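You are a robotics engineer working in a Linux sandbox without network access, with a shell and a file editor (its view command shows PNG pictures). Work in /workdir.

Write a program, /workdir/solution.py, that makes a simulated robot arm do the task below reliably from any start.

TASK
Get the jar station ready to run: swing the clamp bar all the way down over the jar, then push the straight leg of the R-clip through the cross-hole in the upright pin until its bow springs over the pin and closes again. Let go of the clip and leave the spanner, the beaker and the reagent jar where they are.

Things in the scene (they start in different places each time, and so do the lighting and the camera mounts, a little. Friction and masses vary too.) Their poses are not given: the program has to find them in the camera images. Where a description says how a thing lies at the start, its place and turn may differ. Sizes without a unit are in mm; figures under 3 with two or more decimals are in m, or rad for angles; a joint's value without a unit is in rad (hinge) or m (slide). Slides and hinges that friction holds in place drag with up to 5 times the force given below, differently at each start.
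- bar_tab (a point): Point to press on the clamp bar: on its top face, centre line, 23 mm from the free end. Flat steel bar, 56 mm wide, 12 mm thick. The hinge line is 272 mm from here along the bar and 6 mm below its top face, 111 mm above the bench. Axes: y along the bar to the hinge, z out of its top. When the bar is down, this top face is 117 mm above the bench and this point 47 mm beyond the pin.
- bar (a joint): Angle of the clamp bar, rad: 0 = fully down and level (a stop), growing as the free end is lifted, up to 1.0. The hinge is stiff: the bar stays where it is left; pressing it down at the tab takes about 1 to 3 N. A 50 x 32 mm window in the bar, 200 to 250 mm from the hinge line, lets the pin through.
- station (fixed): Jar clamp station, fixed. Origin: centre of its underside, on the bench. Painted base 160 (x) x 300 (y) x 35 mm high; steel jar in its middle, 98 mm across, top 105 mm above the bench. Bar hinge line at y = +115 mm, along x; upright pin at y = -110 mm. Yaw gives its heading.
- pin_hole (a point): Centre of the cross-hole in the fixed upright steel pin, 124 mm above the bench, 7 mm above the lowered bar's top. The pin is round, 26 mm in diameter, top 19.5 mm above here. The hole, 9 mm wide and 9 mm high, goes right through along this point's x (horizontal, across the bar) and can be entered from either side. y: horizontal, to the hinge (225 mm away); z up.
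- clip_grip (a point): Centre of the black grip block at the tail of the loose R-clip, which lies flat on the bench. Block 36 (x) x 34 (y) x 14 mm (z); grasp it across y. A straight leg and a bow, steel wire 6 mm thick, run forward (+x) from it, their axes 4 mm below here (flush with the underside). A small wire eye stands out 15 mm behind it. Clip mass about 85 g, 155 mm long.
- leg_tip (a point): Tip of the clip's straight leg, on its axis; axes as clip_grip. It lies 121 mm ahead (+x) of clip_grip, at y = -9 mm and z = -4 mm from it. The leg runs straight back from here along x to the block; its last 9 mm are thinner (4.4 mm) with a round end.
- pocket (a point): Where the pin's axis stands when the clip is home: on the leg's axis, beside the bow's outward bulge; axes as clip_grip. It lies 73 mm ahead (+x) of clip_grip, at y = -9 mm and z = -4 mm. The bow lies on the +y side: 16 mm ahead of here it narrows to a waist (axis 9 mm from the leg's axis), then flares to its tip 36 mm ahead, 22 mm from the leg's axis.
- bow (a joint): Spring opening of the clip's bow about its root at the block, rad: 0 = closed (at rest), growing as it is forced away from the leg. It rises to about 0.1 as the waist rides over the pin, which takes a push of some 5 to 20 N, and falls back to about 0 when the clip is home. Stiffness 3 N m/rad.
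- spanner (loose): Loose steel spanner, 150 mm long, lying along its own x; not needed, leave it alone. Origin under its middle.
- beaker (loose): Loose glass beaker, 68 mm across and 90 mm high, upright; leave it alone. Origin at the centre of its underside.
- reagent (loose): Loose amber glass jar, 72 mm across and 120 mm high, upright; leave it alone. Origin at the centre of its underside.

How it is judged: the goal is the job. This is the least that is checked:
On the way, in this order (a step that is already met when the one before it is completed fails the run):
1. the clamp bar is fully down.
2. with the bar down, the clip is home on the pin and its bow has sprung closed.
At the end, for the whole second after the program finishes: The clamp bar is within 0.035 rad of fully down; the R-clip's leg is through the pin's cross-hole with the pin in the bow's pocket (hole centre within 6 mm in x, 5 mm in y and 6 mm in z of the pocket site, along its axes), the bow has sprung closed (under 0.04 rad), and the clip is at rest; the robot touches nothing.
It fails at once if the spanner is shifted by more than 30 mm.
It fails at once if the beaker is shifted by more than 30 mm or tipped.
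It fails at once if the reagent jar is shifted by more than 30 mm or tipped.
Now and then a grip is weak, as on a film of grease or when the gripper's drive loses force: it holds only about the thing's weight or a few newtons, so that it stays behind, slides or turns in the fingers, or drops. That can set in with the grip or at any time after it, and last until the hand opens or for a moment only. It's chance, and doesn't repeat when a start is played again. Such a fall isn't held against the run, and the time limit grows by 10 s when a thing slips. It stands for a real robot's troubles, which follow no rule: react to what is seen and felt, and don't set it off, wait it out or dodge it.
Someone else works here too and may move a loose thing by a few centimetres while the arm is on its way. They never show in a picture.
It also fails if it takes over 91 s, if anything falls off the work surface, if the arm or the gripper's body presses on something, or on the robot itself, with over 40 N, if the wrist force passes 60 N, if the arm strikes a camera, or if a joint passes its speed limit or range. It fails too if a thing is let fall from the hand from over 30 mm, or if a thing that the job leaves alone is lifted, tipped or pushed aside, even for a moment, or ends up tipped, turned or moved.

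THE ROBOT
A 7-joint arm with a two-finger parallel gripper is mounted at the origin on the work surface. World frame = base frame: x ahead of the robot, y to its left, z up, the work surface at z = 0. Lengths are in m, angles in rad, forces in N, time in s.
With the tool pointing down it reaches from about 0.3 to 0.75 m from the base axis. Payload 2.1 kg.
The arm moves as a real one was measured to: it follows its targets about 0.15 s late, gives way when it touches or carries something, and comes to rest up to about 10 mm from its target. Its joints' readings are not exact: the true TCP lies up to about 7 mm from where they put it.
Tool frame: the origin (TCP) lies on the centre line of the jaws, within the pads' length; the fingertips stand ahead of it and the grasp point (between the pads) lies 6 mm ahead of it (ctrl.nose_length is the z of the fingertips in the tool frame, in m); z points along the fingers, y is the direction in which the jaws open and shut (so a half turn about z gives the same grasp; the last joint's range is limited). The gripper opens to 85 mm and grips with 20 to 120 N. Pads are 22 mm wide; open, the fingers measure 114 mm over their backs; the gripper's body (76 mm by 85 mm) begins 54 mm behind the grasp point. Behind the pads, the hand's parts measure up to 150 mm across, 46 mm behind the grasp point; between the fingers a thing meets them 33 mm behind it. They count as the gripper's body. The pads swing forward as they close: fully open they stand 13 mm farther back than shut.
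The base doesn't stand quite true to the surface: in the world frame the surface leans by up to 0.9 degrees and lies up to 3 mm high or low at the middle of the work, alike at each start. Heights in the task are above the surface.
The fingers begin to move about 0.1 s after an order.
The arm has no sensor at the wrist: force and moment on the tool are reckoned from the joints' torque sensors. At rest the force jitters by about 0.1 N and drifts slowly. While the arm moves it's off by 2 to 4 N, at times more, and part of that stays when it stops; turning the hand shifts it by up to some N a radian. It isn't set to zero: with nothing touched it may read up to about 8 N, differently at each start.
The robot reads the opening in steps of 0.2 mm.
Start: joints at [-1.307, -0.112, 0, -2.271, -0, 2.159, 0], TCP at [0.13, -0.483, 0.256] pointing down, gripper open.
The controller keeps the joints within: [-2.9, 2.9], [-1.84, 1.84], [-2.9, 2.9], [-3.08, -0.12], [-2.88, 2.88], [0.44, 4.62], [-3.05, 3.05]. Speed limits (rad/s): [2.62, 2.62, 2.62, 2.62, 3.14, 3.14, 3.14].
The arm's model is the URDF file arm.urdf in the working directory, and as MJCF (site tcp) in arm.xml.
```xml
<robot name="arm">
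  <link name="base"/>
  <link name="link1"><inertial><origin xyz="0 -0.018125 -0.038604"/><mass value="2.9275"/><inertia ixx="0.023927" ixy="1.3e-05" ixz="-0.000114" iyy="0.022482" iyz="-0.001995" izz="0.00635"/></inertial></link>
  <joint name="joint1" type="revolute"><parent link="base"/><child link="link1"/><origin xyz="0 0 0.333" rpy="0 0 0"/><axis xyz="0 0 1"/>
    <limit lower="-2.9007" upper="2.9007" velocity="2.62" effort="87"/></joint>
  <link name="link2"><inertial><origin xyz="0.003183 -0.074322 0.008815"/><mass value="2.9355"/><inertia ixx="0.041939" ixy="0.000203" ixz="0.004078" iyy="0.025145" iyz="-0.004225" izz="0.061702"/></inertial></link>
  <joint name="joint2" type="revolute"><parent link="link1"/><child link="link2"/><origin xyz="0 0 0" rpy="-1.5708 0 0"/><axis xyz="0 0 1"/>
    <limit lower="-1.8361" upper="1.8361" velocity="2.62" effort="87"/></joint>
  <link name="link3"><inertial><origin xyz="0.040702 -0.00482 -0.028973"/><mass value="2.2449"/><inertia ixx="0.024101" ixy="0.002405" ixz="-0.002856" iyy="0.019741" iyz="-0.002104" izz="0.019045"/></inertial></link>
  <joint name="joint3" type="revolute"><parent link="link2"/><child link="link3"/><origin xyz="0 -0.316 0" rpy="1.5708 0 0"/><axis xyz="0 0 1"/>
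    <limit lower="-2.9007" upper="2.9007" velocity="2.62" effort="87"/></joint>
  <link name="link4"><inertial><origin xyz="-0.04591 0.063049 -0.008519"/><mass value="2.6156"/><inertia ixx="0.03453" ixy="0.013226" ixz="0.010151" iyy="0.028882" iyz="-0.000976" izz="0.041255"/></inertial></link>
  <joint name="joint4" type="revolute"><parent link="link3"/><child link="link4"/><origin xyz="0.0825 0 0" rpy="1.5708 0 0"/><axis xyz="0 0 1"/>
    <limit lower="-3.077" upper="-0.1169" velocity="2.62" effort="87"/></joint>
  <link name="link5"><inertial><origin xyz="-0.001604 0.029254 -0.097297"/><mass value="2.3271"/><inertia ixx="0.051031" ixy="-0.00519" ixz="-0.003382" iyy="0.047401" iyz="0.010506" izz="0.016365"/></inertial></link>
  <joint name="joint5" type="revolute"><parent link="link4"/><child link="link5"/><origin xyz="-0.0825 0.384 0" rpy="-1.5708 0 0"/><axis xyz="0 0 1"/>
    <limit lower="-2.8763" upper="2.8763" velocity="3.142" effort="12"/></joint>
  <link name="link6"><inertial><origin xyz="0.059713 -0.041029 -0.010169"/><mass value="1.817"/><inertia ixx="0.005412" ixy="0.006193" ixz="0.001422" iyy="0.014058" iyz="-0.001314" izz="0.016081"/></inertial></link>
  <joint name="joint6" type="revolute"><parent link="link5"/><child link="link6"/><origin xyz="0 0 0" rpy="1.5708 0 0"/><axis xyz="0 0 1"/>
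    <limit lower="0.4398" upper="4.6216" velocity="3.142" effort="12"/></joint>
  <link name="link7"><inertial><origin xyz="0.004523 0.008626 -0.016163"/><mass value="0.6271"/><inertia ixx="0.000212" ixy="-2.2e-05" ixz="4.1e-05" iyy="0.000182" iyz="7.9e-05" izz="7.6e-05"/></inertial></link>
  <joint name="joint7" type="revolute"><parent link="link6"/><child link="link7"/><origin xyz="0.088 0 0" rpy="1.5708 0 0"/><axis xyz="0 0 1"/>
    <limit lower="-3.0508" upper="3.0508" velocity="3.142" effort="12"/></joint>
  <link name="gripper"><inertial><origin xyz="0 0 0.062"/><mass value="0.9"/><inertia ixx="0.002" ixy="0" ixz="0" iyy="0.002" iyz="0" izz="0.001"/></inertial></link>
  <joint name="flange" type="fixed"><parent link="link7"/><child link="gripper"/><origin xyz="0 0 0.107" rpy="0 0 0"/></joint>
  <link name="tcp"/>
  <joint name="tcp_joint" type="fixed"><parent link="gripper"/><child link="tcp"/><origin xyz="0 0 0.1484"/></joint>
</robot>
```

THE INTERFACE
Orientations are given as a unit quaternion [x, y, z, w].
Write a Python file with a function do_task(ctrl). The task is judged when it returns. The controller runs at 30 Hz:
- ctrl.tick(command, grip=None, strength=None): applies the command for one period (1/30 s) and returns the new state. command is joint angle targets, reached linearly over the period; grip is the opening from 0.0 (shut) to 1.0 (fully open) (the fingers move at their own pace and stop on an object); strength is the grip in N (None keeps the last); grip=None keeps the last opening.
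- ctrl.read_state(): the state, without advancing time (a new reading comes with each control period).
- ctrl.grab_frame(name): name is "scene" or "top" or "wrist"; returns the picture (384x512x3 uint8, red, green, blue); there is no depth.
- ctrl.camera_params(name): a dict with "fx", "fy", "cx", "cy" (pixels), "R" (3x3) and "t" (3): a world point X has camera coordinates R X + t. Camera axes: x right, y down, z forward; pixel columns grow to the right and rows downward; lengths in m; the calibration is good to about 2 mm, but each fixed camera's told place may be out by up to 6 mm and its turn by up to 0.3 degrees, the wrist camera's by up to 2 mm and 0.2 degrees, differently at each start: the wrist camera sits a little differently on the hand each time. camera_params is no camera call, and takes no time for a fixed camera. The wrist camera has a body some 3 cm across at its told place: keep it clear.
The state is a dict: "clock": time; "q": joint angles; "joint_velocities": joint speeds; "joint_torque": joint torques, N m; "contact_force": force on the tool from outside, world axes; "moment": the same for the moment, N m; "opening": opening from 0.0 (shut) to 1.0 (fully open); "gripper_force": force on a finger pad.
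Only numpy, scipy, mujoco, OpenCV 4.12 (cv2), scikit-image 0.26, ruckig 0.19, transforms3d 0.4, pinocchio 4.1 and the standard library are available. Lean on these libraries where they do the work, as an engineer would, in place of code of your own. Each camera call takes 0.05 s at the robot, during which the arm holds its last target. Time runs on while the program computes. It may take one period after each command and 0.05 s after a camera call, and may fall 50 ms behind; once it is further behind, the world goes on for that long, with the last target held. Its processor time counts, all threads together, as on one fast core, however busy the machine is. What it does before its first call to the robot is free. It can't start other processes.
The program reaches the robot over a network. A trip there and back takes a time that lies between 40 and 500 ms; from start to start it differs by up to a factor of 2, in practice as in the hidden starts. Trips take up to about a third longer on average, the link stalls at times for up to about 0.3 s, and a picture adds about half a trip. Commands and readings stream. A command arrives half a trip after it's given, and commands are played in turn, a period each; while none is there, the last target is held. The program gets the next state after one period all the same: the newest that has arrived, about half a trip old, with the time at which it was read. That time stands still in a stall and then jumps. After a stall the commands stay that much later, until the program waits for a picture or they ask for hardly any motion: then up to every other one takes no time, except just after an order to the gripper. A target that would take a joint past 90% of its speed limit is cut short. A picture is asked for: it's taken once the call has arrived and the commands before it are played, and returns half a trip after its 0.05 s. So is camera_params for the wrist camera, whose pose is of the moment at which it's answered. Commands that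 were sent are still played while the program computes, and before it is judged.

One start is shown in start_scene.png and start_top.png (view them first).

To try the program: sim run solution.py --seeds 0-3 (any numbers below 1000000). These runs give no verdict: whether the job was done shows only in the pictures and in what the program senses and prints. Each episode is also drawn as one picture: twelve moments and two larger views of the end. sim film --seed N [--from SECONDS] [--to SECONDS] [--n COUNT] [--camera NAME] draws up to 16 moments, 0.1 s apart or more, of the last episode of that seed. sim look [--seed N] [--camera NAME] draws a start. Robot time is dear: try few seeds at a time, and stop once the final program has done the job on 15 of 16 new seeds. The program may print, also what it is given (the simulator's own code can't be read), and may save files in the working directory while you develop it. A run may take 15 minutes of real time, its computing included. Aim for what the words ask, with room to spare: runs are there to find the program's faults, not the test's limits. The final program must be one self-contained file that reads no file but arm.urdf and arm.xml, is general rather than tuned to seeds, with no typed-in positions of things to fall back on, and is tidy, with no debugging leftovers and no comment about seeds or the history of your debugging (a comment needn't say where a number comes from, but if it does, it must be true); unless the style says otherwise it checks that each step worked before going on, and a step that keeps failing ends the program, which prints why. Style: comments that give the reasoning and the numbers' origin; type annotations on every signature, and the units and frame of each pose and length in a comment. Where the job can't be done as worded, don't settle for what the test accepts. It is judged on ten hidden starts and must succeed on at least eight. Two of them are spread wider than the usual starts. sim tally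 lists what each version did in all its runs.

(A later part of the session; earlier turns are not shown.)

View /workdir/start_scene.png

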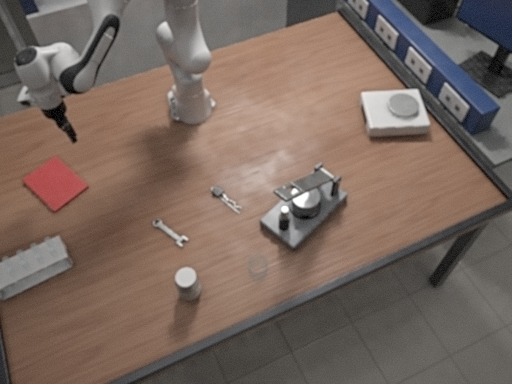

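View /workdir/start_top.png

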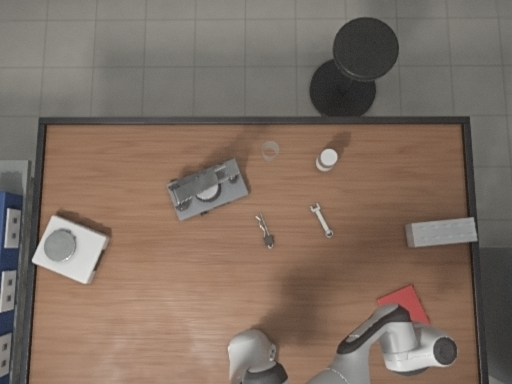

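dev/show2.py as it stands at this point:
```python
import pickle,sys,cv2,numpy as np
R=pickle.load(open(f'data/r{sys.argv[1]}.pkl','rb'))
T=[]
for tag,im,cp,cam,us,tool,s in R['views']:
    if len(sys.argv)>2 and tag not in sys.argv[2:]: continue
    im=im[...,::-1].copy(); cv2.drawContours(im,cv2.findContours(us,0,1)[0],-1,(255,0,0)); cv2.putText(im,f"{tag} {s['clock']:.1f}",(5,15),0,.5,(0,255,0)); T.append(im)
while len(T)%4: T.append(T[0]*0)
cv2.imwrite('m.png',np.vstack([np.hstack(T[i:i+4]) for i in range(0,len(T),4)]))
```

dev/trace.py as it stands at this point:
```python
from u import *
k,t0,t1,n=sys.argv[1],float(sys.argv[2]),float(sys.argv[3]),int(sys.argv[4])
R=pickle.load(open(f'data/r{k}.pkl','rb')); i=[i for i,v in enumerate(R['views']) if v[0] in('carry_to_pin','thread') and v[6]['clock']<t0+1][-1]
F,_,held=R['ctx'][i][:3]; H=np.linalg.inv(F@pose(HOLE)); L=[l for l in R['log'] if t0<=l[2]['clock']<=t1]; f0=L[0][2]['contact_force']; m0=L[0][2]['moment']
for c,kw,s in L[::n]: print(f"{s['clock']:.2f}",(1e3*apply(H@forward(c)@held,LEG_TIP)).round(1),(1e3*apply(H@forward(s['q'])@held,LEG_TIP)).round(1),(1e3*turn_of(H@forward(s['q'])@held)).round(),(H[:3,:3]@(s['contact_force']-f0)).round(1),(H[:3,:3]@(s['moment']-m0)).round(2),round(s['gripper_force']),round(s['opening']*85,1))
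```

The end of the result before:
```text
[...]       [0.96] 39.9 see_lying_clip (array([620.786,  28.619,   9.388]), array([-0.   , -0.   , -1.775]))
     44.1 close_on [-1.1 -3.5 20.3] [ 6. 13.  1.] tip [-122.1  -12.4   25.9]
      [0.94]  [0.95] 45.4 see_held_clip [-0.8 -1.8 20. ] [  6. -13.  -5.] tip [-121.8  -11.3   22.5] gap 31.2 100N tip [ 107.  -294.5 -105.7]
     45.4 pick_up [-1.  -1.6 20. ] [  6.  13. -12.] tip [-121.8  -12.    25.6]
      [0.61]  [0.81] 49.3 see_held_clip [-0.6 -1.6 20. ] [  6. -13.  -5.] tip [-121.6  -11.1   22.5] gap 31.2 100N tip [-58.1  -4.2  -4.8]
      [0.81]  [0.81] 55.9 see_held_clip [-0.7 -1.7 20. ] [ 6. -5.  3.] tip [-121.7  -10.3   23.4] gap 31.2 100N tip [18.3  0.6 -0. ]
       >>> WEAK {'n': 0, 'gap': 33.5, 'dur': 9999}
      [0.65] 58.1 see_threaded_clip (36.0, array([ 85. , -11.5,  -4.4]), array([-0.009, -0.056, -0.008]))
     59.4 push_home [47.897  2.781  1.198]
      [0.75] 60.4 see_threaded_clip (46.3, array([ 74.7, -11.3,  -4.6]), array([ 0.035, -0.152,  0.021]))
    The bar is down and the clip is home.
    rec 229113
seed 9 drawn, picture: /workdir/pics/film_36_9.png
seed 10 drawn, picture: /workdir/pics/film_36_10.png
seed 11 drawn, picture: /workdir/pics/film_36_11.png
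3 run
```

View /workdir/pics/film_36_9.png

```bash
cd /workdir && python dev/show2.py 191000; cp m.png m2.png; python dev/show2.py 229113; python dev/trace.py 229113 25.5 30 4; python dev/trace.py 229113 49.3 56 6
```

View /workdir/m2.png

View /workdir/m.png

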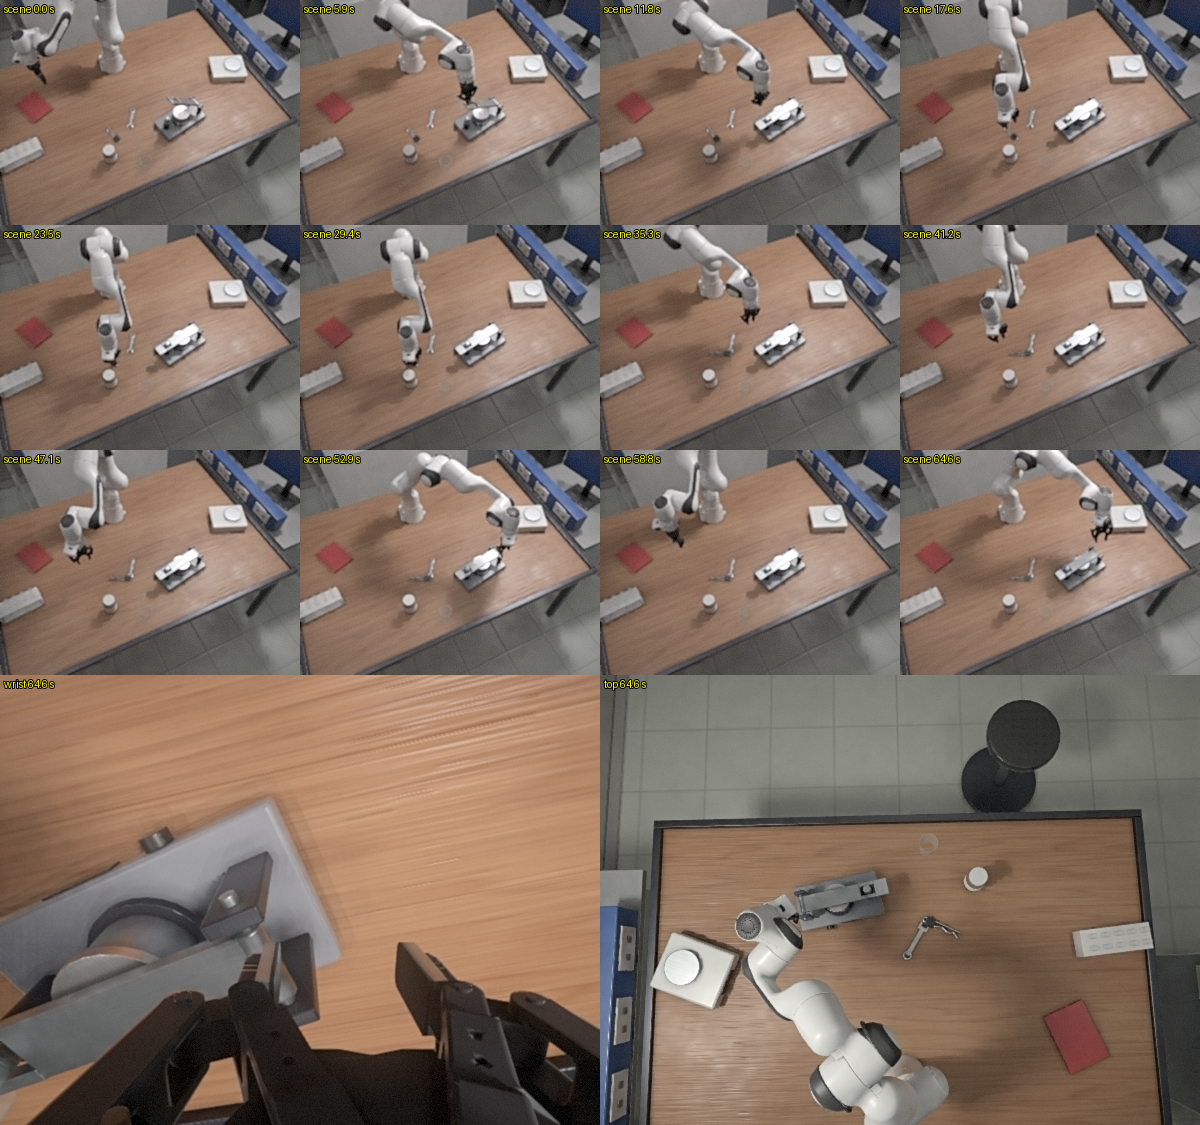

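```text
25.52 [-52.  -0.   0.] [-58.2  -4.3  -4.9] [ -8.  24. -18.] [0. 0. 0.] [0. 0. 0.] 99 31.2
25.89 [-51.9  -0.   -0. ] [-58.1  -4.2  -4.8] [ -8.  24. -18.] [0.1 0.1 0.5] [-0.    0.02 -0.01] 99 31.2
26.03 [-51.1  -0.   -0. ] [-58.   -4.2  -4.7] [ -8.  23. -18.] [ 0.2 -0.1  0.9] [ 0.03 -0.01  0.01] 101 31.1
26.17 [-49.5  -0.1  -0. ] [-57.7  -4.4  -4.7] [ -8.  23. -18.] [-0.9  0.1  1.3] [-0.02  0.05 -0.02] 103 30.9
26.30 [-47.8  -0.1  -0. ] [-56.9  -5.2  -4.5] [ -8.  22. -20.] [-1.4 -0.5  0.7] [ 0.01 -0.01  0.  ] 103 30.9
26.43 [-46.1  -0.2  -0. ] [-55.7  -6.2  -4.2] [ -7.  21. -22.] [-0.9  0.4 -0.1] [-0.   -0.02 -0.04] 103 30.9
26.57 [-44.4   1.    0.8] [-53.9  -6.9  -3.3] [ -6.  19. -24.] [-0.8  1.2 -0.9] [-0.02 -0.07 -0.09] 103 30.9
26.70 [-42.7   2.6   1.7] [-52.2  -7.1  -2.3] [ -5.  18. -25.] [-1.   0.7 -0.9] [-0.02 -0.07 -0.07] 103 30.9
26.83 [-40.9   4.2   2.3] [-50.5  -5.7  -0.6] [ -2.  15. -25.] [0.1 1.8 0.1] [-0.05  0.   -0.1 ] 103 30.9
26.97 [-39.2   5.5   2.3] [-48.7  -3.5   0.9] [  1.  13. -24.] [ 0.4  1.9 -0.6] [-0.02 -0.02 -0.09] 103 30.9
27.10 [-37.5   6.1   2. ] [-46.9  -1.6   1.4] [  2.  12. -24.] [-0.5  2.3 -0.3] [-0.04 -0.02 -0.12] 103 30.9
27.23 [-35.8   6.2   1.6] [-45.2  -0.4   1.1] [  2.  12. -24.] [0.5 2.1 0. ] [-0.05  0.01 -0.1 ] 103 30.9
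27.37 [-34.    6.1   1.3] [-43.3   0.1   0.5] [  2.  12. -25.] [0.9 2.6 0.6] [-0.06  0.05 -0.11] 103 30.9
27.50 [-32.3   5.8   1.3] [-41.6   0.1  -0.1] [  2.  13. -27.] [ 1.1  2.5 -0.1] [-0.05  0.02 -0.12] 103 30.9
27.63 [-30.6   5.6   1.3] [-39.8  -0.1  -0.3] [  1.  13. -28.] [ 0.1  0.6 -0.2] [-0.02 -0.01 -0.03] 103 30.9
27.77 [-28.9   5.5   1.4] [-38.   -0.3  -0.3] [  2.  13. -28.] [ 0.2  1.6 -1. ] [-0.02 -0.05 -0.07] 103 30.9
27.90 [-27.2   5.4   1.5] [-36.3  -0.4  -0.2] [  3.  12. -29.] [ 0.6  1.7 -0.1] [-0.04  0.01 -0.09] 103 30.9
28.03 [-25.4   5.2   1.6] [-34.5  -0.5  -0. ] [  3.  12. -29.] [-0.   1.8  0.3] [-0.05  0.01 -0.1 ] 103 30.9
28.17 [-23.7   5.1   1.6] [-32.7  -0.5   0.1] [  4.  11. -30.] [-0.1  2.1  0.6] [-0.07  0.04 -0.11] 103 30.9
28.30 [-22.    5.    1.5] [-31.   -0.5   0.1] [  4.  11. -30.] [-0.5  2.5  2.1] [-0.09  0.1  -0.14] 103 30.9
28.43 [-20.3   4.9   1.5] [-29.2  -0.5   0.1] [  5.  11. -30.] [-1.5  2.8  1.6] [-0.1   0.05 -0.17] 103 30.9
28.57 [-18.6   4.7   1.5] [-27.8  -0.5  -0. ] [  5.  11. -31.] [-4.4  3.8  2.2] [-0.15  0.67 -0.27] 103 30.9
28.70 [-16.8   4.5   1.6] [-27.7  -0.4  -0.7] [  4.  12. -31.] [-4.7  3.7  1.9] [-0.15  0.77 -0.27] 103 30.9
28.83 [-15.1   4.2   1.9] [-27.6  -0.4  -1.1] [  4.  12. -31.] [-5.9  3.6  2.4] [-0.16  1.15 -0.26] 103 30.9
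28.96 [-13.4   3.9   2.2] [-27.5  -0.4  -1.2] [  4.  13. -31.] [-7.6  2.9  2.9] [-0.14  1.53 -0.25] 103 30.9
29.10 [-11.7   3.5   2.6] [-27.3  -0.4  -1.3] [  4.  13. -30.] [-8.9  2.8  3.1] [-0.14  1.95 -0.24] 103 30.9
29.23 [-10.8   3.3   2.7] [-27.2  -0.4  -1.3] [  5.  13. -30.] [-10.5   3.    3.5] [-0.11  2.32 -0.24] 103 30.9
29.37 [-10.8   3.3   2.7] [-27.1  -0.4  -1.2] [  4.  14. -29.] [-11.8   2.9   3.9] [-0.05  2.6  -0.2 ] 103 30.9
29.49 [-10.8   3.3   2.7] [-27.1  -0.4  -1.2] [  3.  15. -28.] [-11.7   2.7   4.1] [-0.07  2.6  -0.21] 103 30.9
29.88 [-10.9   3.3   2.7] [-27.1  -0.4  -1.3] [  3.  15. -28.] [-11.7   2.6   4.3] [-0.08  2.59 -0.2 ] 103 30.9
49.31 [-52.  -0.   0.] [-58.1  -4.2  -4.8] [ -8.  24. -18.] [0. 0. 0.] [0. 0. 0.] 100 31.2
49.51 [-51.4  -0.   -0. ] [-58.1  -4.2  -4.8] [ -8.  24. -18.] [-0.  -0.2 -0.1] [ 0.02 -0.01  0.  ] 100 31.2
49.71 [-49.1  -0.   -0. ] [-57.6  -4.7  -4.7] [ -8.  23. -18.] [-0.7 -0.2  0. ] [ 0.01 -0.    0.01] 100 31.2
49.89 [-46.5  -0.   -0. ] [-56.   -5.9  -4.3] [ -8.  21. -21.] [-1.2 -0.3 -0.6] [ 0.01 -0.05 -0.  ] 100 31.2
50.11 [-43.9   1.6   1.1] [-53.2  -6.9  -3. ] [ -6.  19. -23.] [ 0.3 -0.3 -1.3] [ 0.03 -0.05  0.03] 100 31.2
50.31 [-41.3   4.1   2.1] [-50.8  -6.   -0.9] [ -3.  16. -23.] [ 0.3 -1.4 -1.5] [ 0.04 -0.07  0.07] 100 31.2
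50.51 [-38.7   6.    2.1] [-48.1  -2.7   1.1] [  1.  12. -22.] [ 0.9 -0.8 -2. ] [ 0.04 -0.08  0.06] 100 31.2
50.70 [-36.1   6.6   1.6] [-45.6  -0.5   1.1] [  2.  12. -22.] [ 0.8 -0.5 -2.4] [ 0.05 -0.11  0.04] 100 31.2
50.90 [-33.5   6.6   1.3] [-42.9   0.3   0.3] [  2.  12. -23.] [-0.  -1.5 -1.8] [ 0.05 -0.08  0.08] 100 31.2
51.11 [-30.9   6.3   1.3] [-40.1   0.4  -0.3] [  2.  13. -23.] [-0.4 -1.1 -1.8] [ 0.05 -0.09  0.06] 100 31.2
51.30 [-28.3   6.1   1.5] [-37.5   0.3  -0.3] [  2.  12. -23.] [ 0.3 -1.2 -2.2] [ 0.04 -0.08  0.06] 100 31.2
51.51 [-25.7   6.    1.6] [-34.8   0.2  -0.1] [  3.  12. -23.] [-0.3 -1.8 -2.1] [ 0.06 -0.1   0.09] 100 31.2
51.71 [-23.1   5.8   1.6] [-32.1   0.2   0.1] [  4.  11. -23.] [-1.1 -2.1 -1.9] [ 0.06 -0.11  0.08] 100 31.2
51.91 [-20.5   5.7   1.5] [-29.4   0.2   0.1] [  5.  11. -23.] [-1.4 -1.4 -2.8] [ 0.06 -0.14  0.04] 100 31.2
52.10 [-17.9   5.5   1.5] [-26.9   0.2   0.1] [  5.  10. -23.] [-0.7 -0.9 -2.4] [ 0.04 -0.12  0.03] 100 31.2
52.31 [-15.3   5.4   1.4] [-24.1   0.2   0.1] [  6.  10. -23.] [ 0.9 -0.7 -2.2] [ 0.04 -0.08  0.06] 100 31.2
52.51 [-12.7   5.3   1.4] [-21.4   0.2   0.1] [  6.  10. -23.] [ 1.5  0.7 -3.3] [ 0.03 -0.12 -0.01] 100 31.2
52.70 [-10.1   5.2   1.4] [-18.8   0.2   0.1] [  7.   9. -23.] [ 0.8  0.3 -3.9] [ 0.04 -0.17  0.  ] 100 31.2
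52.90 [-7.5  5.1  1.4] [-16.1   0.2   0.1] [  7.   8. -23.] [ 1.4 -0.4 -2.5] [ 0.03 -0.09  0.05] 100 31.2
53.11 [-4.9  5.   1.3] [-13.3   0.2   0.1] [  8.   7. -23.] [ 1.1 -0.9 -1.8] [ 0.03 -0.06  0.06] 100 31.2
53.31 [-2.3  5.   1.3] [-10.5   0.2   0.2] [  8.   7. -22.] [ 1.4 -1.5 -1.5] [ 0.03 -0.03  0.1 ] 100 31.2
53.51 [0.3 5.  1.3] [-7.8  0.3  0.3] [  8.   6. -22.] [-0.7 -1.4 -0.7] [ 0.02 -0.02  0.07] 100 31.2
53.58 [2.9 5.  1.3] [-6.8  0.3  0.3] [  8.   5. -22.] [-0.6 -1.3 -1.1] [ 0.03 -0.04  0.06] 100 31.2
53.90 [5.5 5.  1.3] [-3.8  0.4 -0.3] [  7.   5. -21.] [-0.7  0.1 -2. ] [ 0.   -0.09 -0.01] 100 31.2
54.10 [8.1 5.  1.3] [-2.9  0.4 -0.1] [  8.   4. -21.] [-0.6 -0.3 -1.9] [ 0.01  0.02 -0.01] 100 31.2
54.30 [10.7  5.   1.3] [-0.2  0.2 -0.1] [  8.   3. -21.] [ 0.1  0.8 -3.1] [ 0.02 -0.03 -0.03] 100 31.2
54.51 [13.3  5.   1.3] [ 2.9  0.3 -0.1] [  7.   2. -20.] [-0.   0.  -2.2] [0.02 0.03 0.  ] 100 31.2
54.71 [15.9  5.   1.3] [ 5.7  0.4 -0.1] [  7.   1. -20.] [ 0.7 -1.4 -2. ] [0.04 0.08 0.09] 100 31.2
54.91 [18.5  5.   1.3] [ 8.4  0.3 -0. ] [  7.  -1. -19.] [-0.1 -0.9 -2.3] [0.02 0.07 0.05] 100 31.2
55.11 [21.1  5.   1.3] [11.3  0.3  0. ] [  6.  -2. -18.] [ 0.3 -0.9 -2.9] [0.04 0.07 0.06] 100 31.2
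55.31 [21.1  5.   1.3] [14.1  0.3  0.1] [  6.  -3. -18.] [ 0.2 -0.5 -2.4] [0.03 0.12 0.03] 100 31.2
55.50 [21.1  5.   1.3] [16.8  0.3  0.1] [  6.  -5. -17.] [-0.2  0.1 -2.6] [ 0.02  0.11 -0.01] 100 31.2
55.71 [21.1  5.   1.3] [18.3  0.5 -0. ] [  5.  -5. -16.] [ 0.6 -0.7 -2.2] [0.   0.09 0.03] 100 31.2
```

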